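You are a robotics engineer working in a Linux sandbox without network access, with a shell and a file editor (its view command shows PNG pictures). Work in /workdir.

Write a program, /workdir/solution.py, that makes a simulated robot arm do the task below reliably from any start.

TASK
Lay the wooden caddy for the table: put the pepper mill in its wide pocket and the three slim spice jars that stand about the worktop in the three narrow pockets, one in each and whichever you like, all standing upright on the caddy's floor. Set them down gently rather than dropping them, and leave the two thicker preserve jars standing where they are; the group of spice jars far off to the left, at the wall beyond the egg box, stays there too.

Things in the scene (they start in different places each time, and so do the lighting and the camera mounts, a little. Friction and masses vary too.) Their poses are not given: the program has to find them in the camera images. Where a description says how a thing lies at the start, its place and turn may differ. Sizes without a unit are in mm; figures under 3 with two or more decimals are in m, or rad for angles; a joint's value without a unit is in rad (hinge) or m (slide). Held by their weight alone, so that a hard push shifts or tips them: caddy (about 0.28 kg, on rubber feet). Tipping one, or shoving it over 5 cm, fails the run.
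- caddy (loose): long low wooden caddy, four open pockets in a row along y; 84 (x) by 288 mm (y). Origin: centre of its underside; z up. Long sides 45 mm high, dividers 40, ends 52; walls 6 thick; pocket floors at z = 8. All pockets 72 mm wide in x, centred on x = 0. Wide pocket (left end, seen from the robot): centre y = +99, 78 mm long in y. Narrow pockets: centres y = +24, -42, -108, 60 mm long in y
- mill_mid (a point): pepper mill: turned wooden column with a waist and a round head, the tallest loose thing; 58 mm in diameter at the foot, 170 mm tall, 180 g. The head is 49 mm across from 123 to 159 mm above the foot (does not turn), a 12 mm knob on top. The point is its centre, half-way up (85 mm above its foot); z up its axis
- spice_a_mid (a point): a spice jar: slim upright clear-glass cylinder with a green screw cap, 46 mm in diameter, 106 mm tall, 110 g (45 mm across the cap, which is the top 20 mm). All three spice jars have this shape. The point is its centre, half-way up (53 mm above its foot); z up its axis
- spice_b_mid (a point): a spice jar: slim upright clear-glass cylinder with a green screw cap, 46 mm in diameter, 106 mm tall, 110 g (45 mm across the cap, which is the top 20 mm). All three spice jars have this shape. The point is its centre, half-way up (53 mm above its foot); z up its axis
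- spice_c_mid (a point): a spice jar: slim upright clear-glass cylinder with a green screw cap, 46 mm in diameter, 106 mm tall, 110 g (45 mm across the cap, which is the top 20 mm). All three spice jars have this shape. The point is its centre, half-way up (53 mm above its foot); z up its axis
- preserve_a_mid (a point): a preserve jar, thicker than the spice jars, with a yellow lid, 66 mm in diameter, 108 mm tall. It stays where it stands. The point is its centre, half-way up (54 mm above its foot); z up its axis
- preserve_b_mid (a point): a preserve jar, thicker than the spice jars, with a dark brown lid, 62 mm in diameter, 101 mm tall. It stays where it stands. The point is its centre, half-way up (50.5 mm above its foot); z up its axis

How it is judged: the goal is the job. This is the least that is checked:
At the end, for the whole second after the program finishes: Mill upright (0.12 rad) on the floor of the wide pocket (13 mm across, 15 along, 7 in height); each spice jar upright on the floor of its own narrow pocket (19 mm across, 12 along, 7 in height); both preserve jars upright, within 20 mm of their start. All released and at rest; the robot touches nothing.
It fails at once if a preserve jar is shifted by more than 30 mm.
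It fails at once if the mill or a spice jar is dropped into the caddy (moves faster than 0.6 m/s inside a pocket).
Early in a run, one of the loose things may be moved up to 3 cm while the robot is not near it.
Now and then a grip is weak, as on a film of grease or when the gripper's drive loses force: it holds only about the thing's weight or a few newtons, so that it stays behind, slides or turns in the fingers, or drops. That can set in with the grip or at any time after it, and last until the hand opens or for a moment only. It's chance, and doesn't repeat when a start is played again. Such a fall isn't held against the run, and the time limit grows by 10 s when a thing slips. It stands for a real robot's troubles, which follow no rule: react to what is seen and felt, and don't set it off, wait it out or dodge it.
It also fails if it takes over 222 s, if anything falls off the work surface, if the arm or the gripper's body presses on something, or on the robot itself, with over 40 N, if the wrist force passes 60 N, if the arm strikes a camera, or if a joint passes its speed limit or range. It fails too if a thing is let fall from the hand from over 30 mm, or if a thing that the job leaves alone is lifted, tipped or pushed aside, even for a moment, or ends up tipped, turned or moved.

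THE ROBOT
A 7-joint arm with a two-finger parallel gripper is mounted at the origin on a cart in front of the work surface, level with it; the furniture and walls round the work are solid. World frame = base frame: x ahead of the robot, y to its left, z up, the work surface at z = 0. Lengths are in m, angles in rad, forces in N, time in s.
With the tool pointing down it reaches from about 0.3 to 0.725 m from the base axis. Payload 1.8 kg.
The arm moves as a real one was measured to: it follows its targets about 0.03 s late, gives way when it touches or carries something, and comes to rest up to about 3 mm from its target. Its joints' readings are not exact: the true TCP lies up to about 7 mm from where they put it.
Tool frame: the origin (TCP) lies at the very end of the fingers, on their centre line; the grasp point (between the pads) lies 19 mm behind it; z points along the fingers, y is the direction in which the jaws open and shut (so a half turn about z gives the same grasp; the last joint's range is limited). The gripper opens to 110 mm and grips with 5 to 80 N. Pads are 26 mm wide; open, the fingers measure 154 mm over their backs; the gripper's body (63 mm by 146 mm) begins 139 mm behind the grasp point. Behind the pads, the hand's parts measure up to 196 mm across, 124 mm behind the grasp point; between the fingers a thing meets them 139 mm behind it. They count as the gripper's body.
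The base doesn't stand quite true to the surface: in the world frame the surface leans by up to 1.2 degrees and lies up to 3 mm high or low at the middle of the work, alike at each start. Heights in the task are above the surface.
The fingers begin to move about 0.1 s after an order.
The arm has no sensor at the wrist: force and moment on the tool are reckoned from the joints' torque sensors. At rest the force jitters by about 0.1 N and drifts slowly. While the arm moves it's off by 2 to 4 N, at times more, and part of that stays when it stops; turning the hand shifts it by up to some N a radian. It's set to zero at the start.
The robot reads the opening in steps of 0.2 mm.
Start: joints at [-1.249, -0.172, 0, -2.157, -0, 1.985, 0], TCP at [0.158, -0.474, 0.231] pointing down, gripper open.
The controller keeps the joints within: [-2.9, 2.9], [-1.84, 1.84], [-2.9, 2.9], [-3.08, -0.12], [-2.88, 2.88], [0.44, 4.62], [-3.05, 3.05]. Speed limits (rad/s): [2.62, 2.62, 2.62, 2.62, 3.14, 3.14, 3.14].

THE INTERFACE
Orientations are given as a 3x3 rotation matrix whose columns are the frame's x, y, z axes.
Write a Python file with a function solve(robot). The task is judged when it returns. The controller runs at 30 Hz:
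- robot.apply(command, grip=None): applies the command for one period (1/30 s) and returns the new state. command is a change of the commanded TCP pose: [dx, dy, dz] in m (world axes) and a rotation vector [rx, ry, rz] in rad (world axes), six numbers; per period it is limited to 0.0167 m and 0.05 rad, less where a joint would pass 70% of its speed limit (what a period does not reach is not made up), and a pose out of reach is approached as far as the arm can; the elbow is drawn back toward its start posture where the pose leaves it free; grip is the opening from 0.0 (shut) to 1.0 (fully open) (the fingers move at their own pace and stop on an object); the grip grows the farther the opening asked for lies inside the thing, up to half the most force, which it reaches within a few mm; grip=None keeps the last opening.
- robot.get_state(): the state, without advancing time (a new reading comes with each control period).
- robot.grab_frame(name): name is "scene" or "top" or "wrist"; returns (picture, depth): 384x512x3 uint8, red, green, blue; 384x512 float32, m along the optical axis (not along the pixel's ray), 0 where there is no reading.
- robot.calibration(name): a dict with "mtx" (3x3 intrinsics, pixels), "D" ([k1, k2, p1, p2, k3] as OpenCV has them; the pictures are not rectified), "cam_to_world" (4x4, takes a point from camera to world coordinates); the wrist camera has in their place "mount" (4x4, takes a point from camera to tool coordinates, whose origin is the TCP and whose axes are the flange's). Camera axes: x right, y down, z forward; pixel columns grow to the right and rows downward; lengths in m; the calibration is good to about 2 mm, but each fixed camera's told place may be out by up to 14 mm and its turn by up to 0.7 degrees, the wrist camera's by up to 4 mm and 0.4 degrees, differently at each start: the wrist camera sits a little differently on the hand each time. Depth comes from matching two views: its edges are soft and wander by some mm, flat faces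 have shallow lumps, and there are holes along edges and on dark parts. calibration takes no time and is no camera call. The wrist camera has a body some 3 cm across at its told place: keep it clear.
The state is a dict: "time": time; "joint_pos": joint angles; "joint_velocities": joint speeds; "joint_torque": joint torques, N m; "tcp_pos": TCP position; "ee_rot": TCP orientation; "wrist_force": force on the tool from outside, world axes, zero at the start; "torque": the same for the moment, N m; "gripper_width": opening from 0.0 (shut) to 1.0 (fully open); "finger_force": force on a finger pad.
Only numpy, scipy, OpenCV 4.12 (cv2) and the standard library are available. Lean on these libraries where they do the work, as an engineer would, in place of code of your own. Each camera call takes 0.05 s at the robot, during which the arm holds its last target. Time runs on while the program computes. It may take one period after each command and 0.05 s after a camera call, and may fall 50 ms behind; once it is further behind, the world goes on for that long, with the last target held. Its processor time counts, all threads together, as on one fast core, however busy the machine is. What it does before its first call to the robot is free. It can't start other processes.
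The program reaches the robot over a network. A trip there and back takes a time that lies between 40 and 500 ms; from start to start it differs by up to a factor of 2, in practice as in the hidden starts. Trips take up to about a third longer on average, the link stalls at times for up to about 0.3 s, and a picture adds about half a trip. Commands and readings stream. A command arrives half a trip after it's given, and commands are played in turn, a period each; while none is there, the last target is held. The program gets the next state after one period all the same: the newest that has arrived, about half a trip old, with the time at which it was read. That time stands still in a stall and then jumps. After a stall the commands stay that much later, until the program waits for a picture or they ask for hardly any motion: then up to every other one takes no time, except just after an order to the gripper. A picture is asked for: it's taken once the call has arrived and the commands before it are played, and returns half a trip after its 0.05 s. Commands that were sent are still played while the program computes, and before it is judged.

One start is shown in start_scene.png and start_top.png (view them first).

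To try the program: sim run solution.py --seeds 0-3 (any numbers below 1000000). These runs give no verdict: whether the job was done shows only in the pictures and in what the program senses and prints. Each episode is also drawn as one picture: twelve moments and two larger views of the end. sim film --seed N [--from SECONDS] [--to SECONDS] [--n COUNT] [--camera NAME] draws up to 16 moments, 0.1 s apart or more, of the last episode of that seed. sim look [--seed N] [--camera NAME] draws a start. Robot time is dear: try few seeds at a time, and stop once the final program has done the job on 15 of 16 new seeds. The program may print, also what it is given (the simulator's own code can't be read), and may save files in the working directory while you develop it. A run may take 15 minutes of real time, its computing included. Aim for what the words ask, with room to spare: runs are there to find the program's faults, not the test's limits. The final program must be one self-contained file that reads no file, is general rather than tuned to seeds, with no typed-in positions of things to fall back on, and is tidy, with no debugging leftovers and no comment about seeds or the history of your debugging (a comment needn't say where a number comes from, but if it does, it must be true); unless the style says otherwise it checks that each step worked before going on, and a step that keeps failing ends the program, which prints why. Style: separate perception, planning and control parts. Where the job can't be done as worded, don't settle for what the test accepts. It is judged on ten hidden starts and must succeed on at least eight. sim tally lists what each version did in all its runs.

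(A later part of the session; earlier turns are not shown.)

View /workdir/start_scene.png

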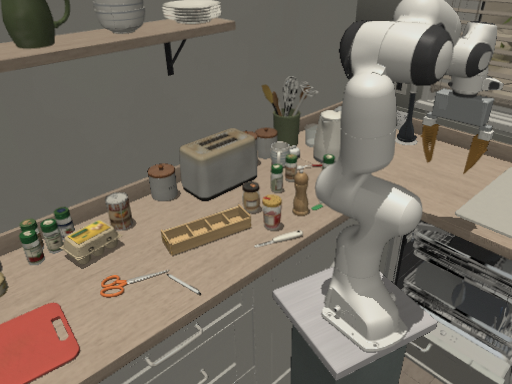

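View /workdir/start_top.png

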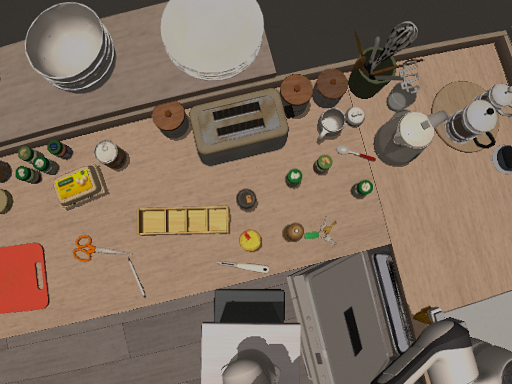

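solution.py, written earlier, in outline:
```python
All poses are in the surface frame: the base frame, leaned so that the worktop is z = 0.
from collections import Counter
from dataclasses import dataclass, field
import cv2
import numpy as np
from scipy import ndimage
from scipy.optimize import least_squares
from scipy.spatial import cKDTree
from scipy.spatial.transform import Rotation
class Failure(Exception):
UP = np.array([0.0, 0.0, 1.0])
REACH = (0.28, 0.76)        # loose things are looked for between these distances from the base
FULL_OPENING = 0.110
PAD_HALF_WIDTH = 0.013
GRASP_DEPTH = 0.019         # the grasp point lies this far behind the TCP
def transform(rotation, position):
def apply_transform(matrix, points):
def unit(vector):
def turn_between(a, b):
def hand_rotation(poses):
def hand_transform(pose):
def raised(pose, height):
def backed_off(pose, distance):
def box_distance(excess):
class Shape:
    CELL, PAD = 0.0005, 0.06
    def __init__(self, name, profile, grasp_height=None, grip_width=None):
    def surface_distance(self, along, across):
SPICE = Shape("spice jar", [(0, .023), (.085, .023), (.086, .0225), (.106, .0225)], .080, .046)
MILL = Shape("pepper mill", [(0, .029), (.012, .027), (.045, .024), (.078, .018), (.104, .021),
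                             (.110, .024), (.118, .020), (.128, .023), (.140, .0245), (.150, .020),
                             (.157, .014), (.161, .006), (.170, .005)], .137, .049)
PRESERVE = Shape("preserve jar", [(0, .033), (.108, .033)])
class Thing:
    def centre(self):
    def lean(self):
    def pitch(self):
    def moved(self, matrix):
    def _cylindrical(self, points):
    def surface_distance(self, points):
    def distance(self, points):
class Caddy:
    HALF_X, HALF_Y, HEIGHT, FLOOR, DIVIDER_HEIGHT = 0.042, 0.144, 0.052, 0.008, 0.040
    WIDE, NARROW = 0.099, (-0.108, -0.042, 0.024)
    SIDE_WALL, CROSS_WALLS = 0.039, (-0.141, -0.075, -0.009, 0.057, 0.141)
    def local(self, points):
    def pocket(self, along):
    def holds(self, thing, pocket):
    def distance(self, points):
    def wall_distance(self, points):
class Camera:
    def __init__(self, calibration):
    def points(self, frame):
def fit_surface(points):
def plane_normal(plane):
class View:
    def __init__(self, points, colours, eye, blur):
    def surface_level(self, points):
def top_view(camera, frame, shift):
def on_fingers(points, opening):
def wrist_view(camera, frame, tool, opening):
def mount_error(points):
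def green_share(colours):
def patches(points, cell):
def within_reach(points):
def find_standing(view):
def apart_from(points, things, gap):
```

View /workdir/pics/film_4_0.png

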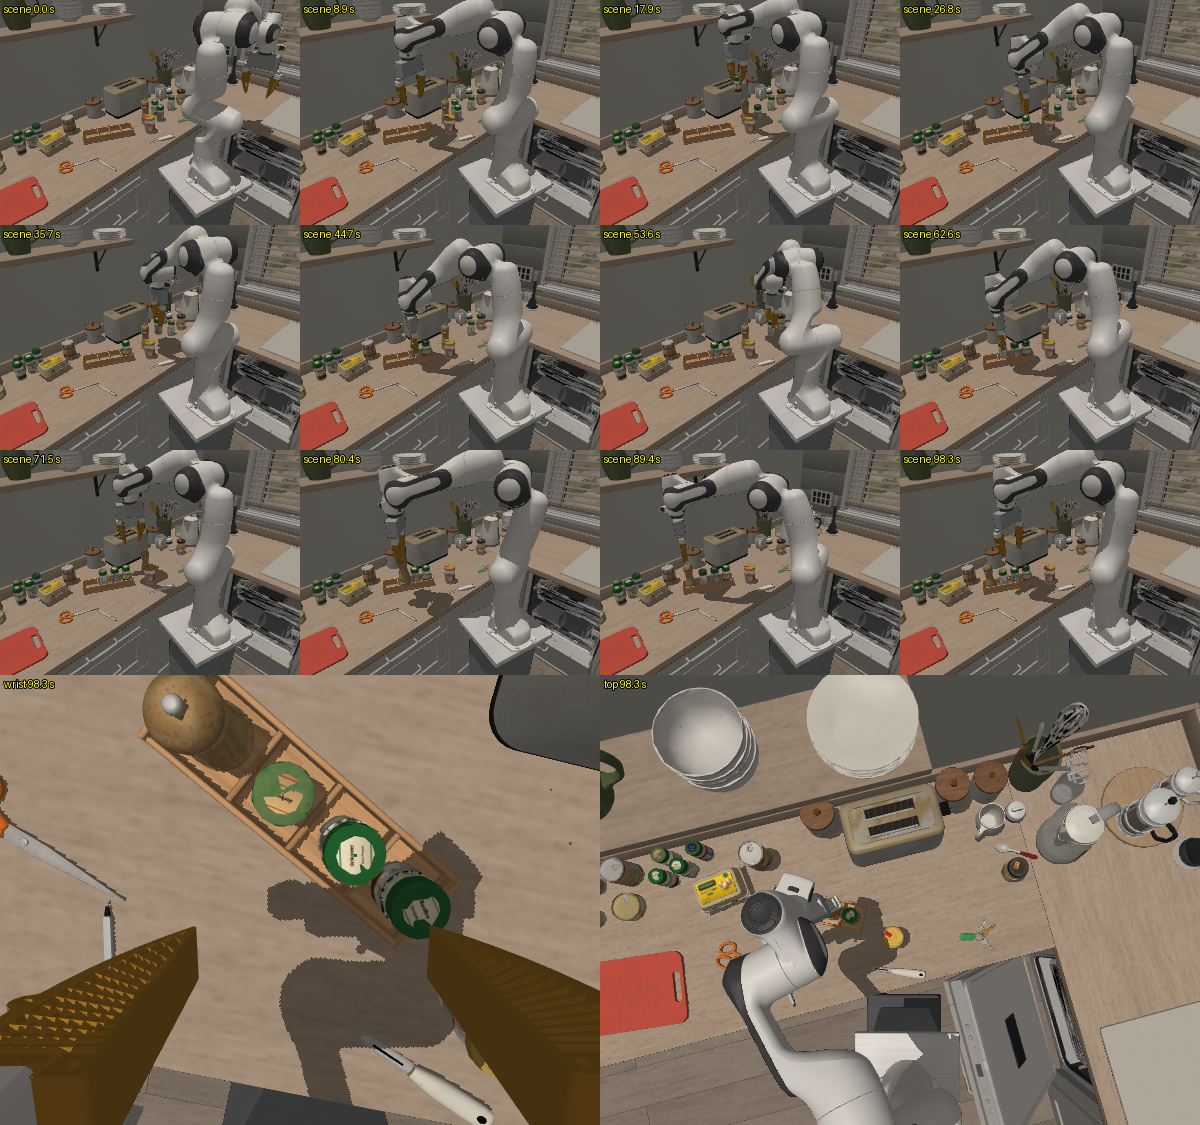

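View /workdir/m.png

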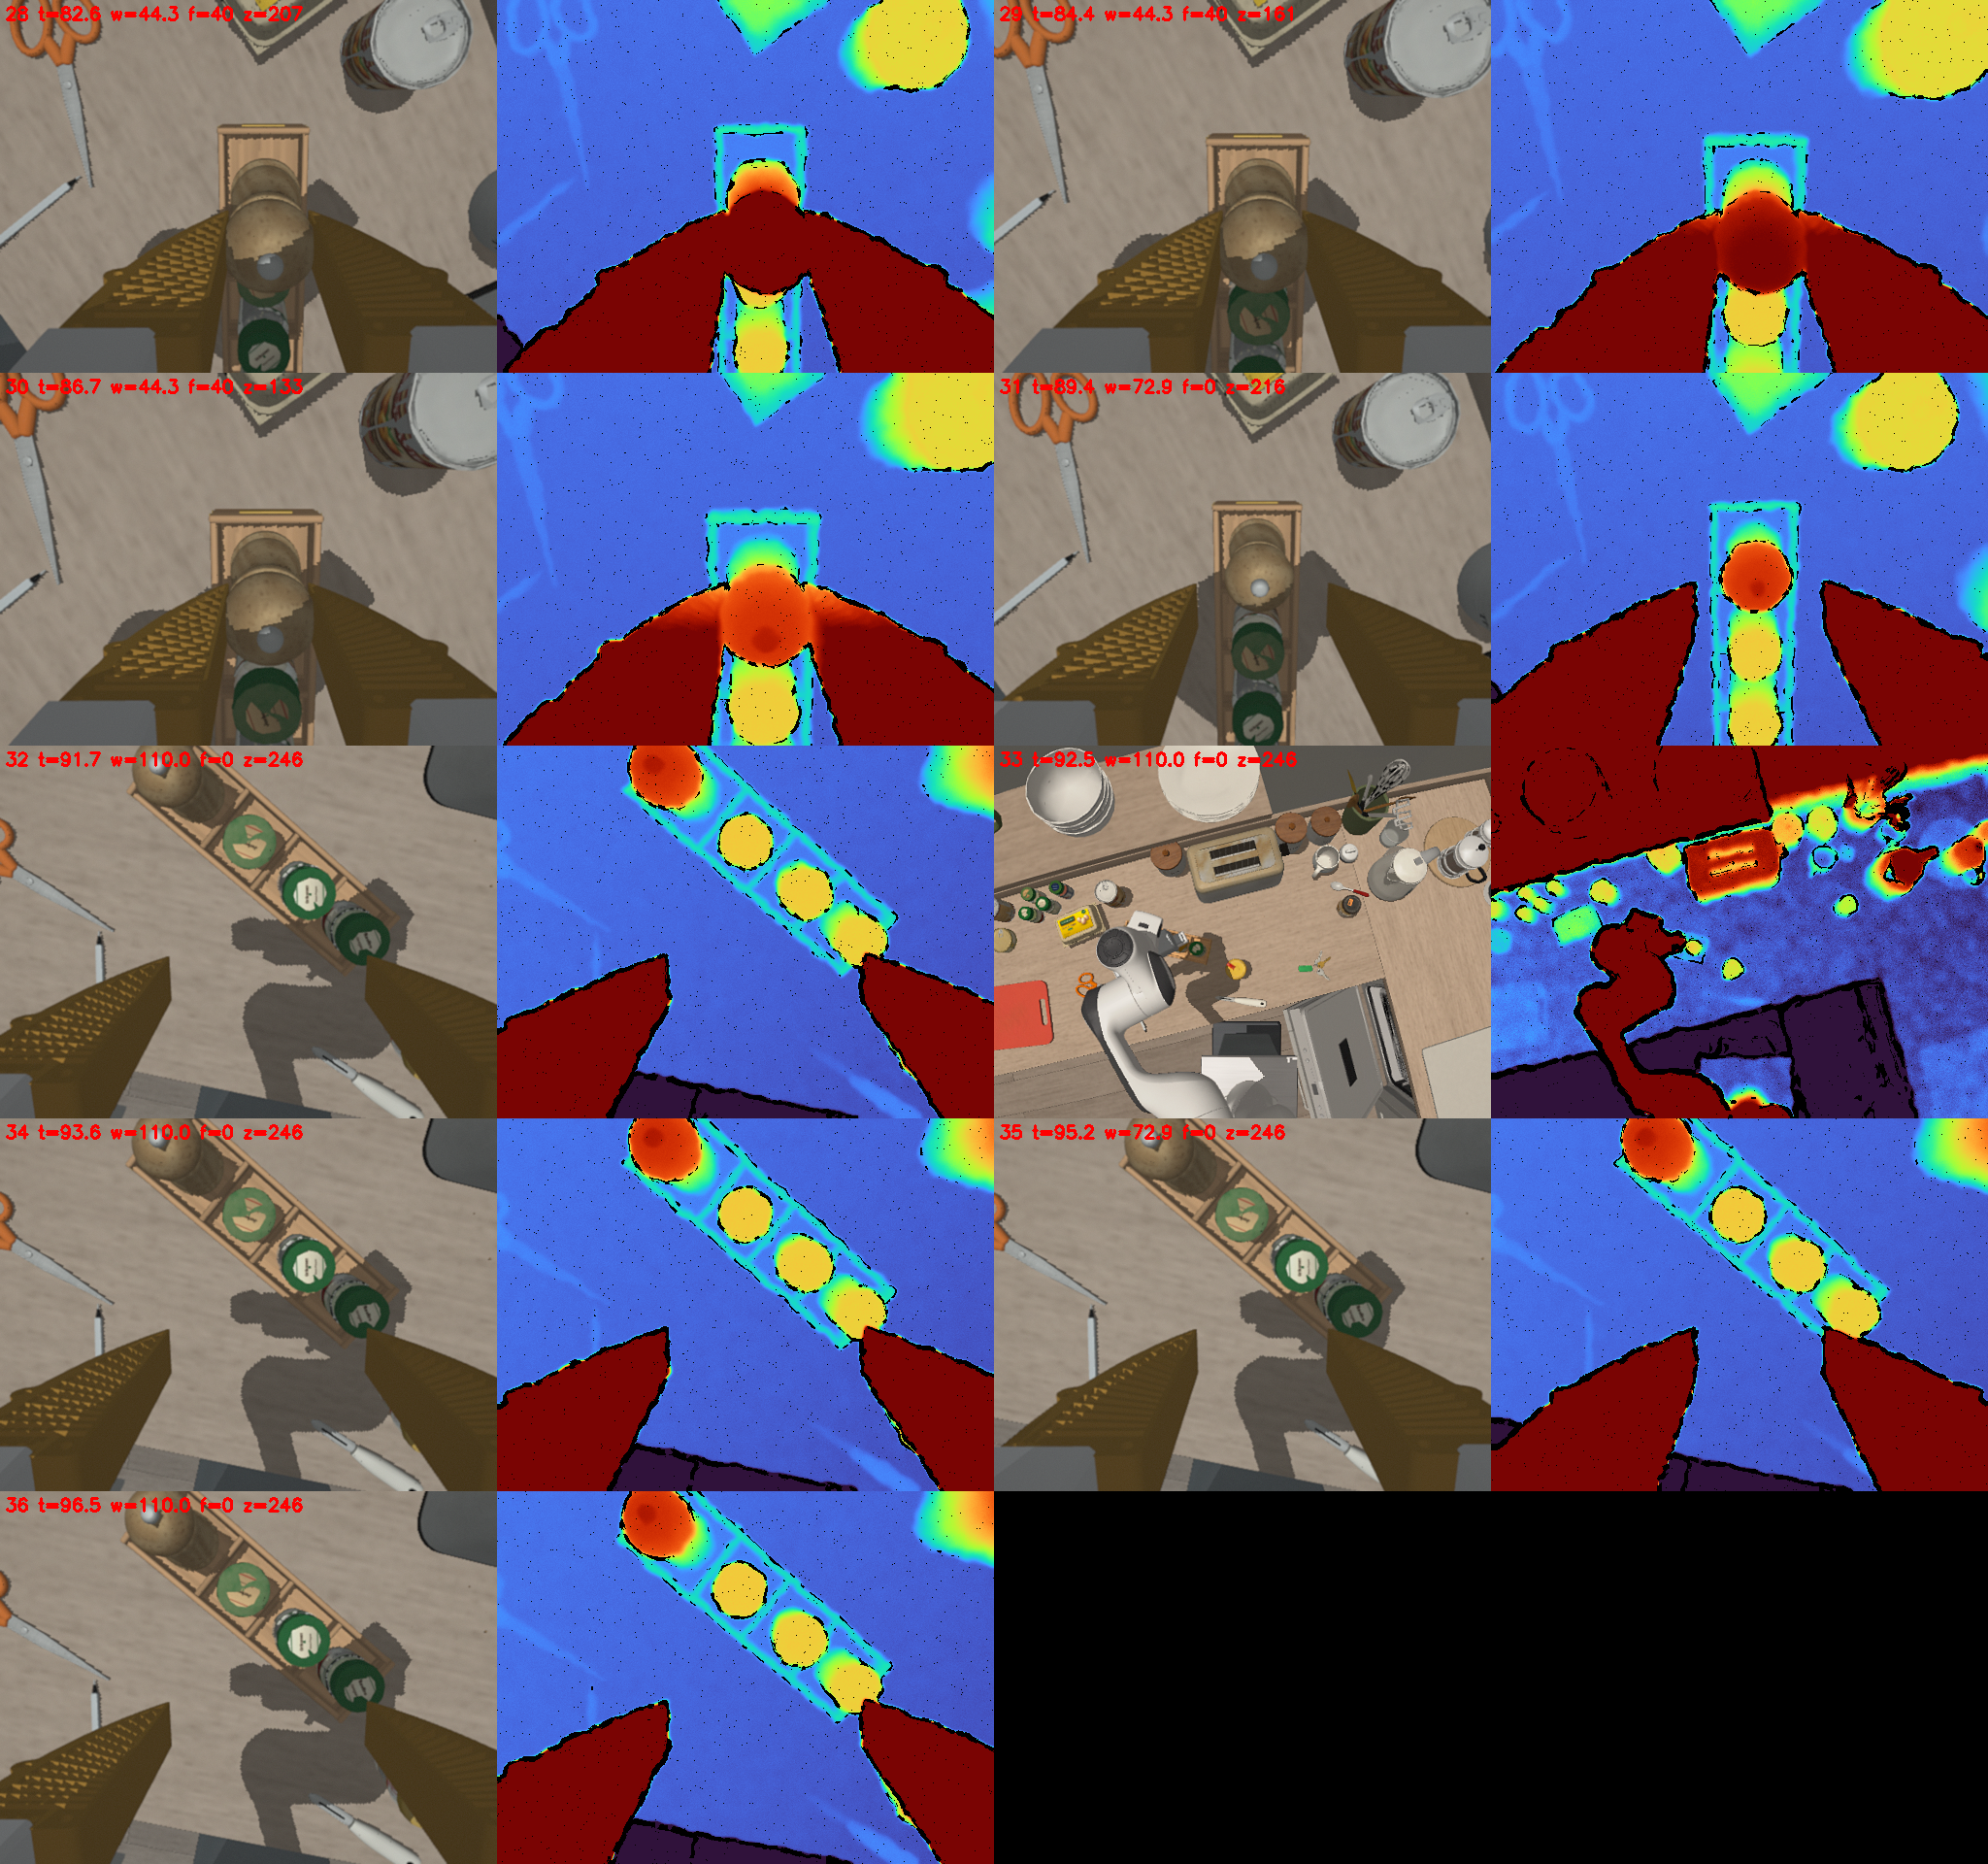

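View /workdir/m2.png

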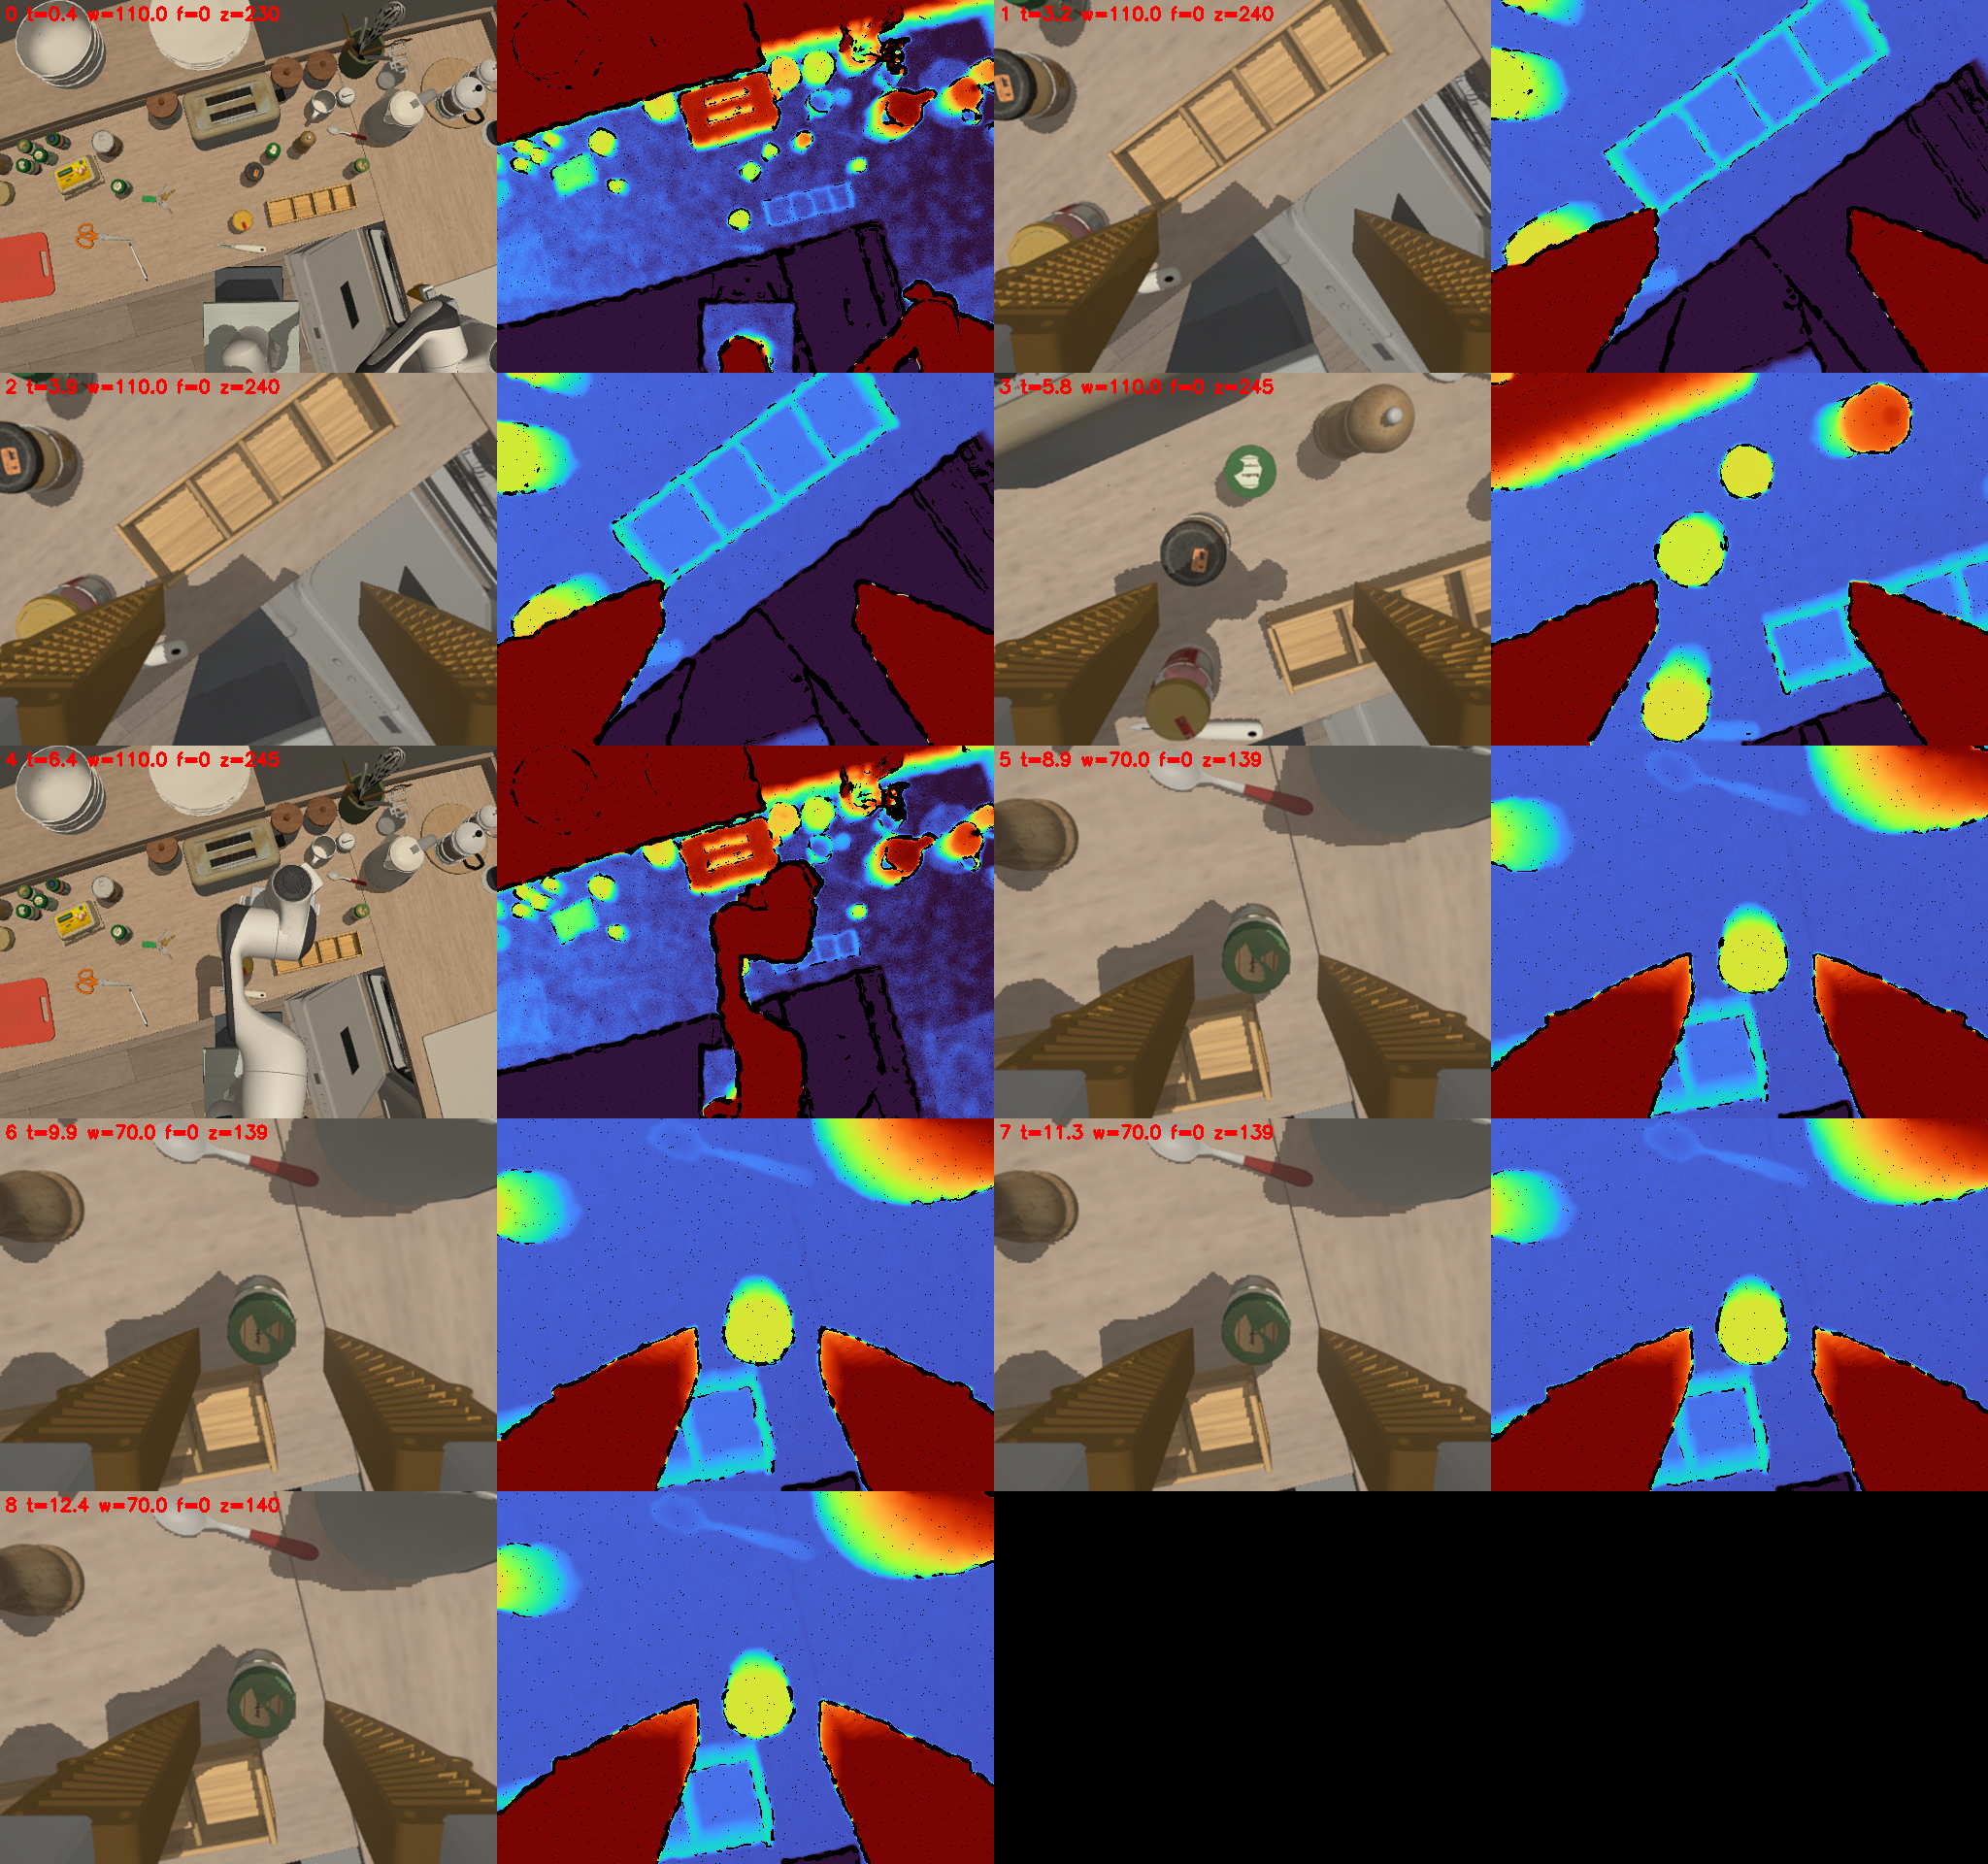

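```bash
cd /workdir; cat > replay.py <<'E'
import pickle,sys,numpy as np
import solution as S
np.set_printoptions(precision=3,suppress=True,linewidth=200)
class Replay:
    def __init__(s,tag):s.r=pickle.load(open(f'data/r{tag}.pkl','rb'));s.i=0;s.k=0;s.s=s.r['log'][0][2] if 0 else s.r['frames'][0][2]
    def apply(s,c,g=None):
        L=s.r['log'];nxt=s.r['frames'][s.k][2]['time'] if s.k<len(s.r['frames']) else 1e9
        if s.i<len(L) and L[s.i][2]['time']<nxt-1e-6: s.s=L[s.i][2];s.i+=1
        return s.s
    def get_state(s):return s.s
    def calibration(s,n):return s.r[n]
    def grab_frame(s,n):
        while s.k<len(s.r['frames']) and s.r['frames'][s.k][0]!=n:s.k+=1
        if s.k>=len(s.r['frames']):raise SystemExit('end of record')
        _,f,s.s=s.r['frames'][s.k];s.k+=1;L=s.r['log']
        while s.i<len(L) and L[s.i][2]['time']<s.s['time']:s.i+=1
        return f
if __name__=='__main__':
    r0=S.Planner.route
    def route(self,goal):
        w=r0(self,goal)
        if self.held:print('   route',self.start,*w)
        return w
    S.Planner.route=route
    u0=S.Job.update_caddy
    def uc(self,*a,**k):
        r=u0(self,*a,**k);print('   caddy',np.array([self.caddy.x,self.caddy.y,self.caddy.yaw]),self.top_shift);return r
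    S.Job.update_caddy=uc
    m0=S.mount_error
    def me(p):e=m0(p);print('mount',e*1e3);return e
    S.mount_error=me
    S.solve(Replay(sys.argv[1]))
E
export OMP_NUM_THREADS=1; python3 replay.py 0845; python3 replay.py 0989
```

```text
mount [-1.835 -2.73   0.   ]
   caddy [ 0.48  -0.207  0.199] [0. 0.]
   8.9 s  spice jar: it is not seen under the hand
   route [ 0.596 -0.36   0.142  0.     0.   ] [ 0.586 -0.31   0.143 -0.521 -0.001] [ 0.502 -0.313  0.143 -1.372 -0.003]
   caddy [ 0.47  -0.229  0.201] [0.011 0.003]
   caddy [ 0.469 -0.231  0.198] [0.011 0.003]
  26.1 s  spice jar placed, +0.2 mm across and +0.2 mm along from the pocket's centre
   route [ 0.541  0.417  0.144 -1.047  0.   ] [ 0.509  0.072  0.204 -1.21   0.   ] [ 0.477 -0.273  0.143 -1.373  0.   ]
   caddy [ 0.47  -0.228  0.196] [0.011 0.003]
  47.1 s  spice jar placed, +1.3 mm across and -0.5 mm along from the pocket's centre
   route [ 0.674 -0.183  0.197 -1.309  0.   ] [ 0.451 -0.131  0.2   -1.375  0.002]
   caddy [ 0.471 -0.226  0.194] [0.011 0.003]
  63.5 s  pepper mill placed, -0.2 mm across and -0.2 mm along from the pocket's centre
   route [ 0.648 -0.079  0.141  0.     0.   ] [ 0.579 -0.173  0.143 -0.689 -0.002] [ 0.466 -0.201  0.143 -1.377 -0.004]
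   caddy [ 0.47  -0.228  0.192] [0.011 0.003]
  79.2 s  spice jar placed, +0.7 mm across and -0.2 mm along from the pocket's centre
   caddy [ 0.472 -0.227  0.199] [0.011 0.003]
  81.3 s  the caddy is laid
mount [-2.766  1.041  0.   ]
   caddy [ 0.531  0.281 -0.211] [0. 0.]
   route [ 0.603 -0.08   0.142 -0.524  0.   ] [ 0.603 -0.08   0.263 -0.524  0.   ] [ 0.574  0.113  0.263 -1.38  -0.002] [ 0.508  0.176  0.143 -1.782 -0.003]
   caddy [ 0.53   0.276 -0.216] [-0.008  0.011]
  26.8 s  spice jar placed, +0.1 mm across and +0.2 mm along from the pocket's centre
   route [ 0.534 -0.06   0.143 -1.571  0.   ] [ 0.454 -0.049  0.203 -1.618 -0.   ] [ 0.521  0.236  0.203 -1.787 -0.002] [ 0.521  0.236  0.143 -1.787 -0.002]
   caddy [ 0.529  0.277 -0.213] [-0.008  0.011]
  46.2 s  spice jar placed, +0.2 mm across and -0.5 mm along from the pocket's centre
   route [ 0.606 -0.212  0.143 -1.571  0.   ] [ 0.606 -0.212  0.203 -1.571  0.   ] [ 0.377  0.122  0.203 -1.705 -0.001] [ 0.534  0.301  0.203 -1.784 -0.001] [ 0.534  0.301  0.143 -1.784 -0.001]
   caddy [ 0.528  0.276 -0.21 ] [-0.008  0.011]
  68.0 s  spice jar placed, +0.2 mm across and +2.4 mm along from the pocket's centre
   route [0.553 0.019 0.199 0.262 0.   ] [0.553 0.019 0.26  0.262 0.   ] [0.369 0.353 0.26  1.007 0.   ] [0.549 0.373 0.2   1.361 0.   ]
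   caddy [ 0.529  0.283 -0.214] [-0.008  0.011]
  89.4 s  pepper mill placed, +0.0 mm across and +0.0 mm along from the pocket's centre
   caddy [ 0.531  0.281 -0.207] [-0.008  0.011]
  95.2 s  pepper mill placed, -1.1 mm across and -0.7 mm along from the pocket's centre
   caddy [ 0.53   0.282 -0.21 ] [-0.008  0.011]
  96.5 s  the caddy is laid
```

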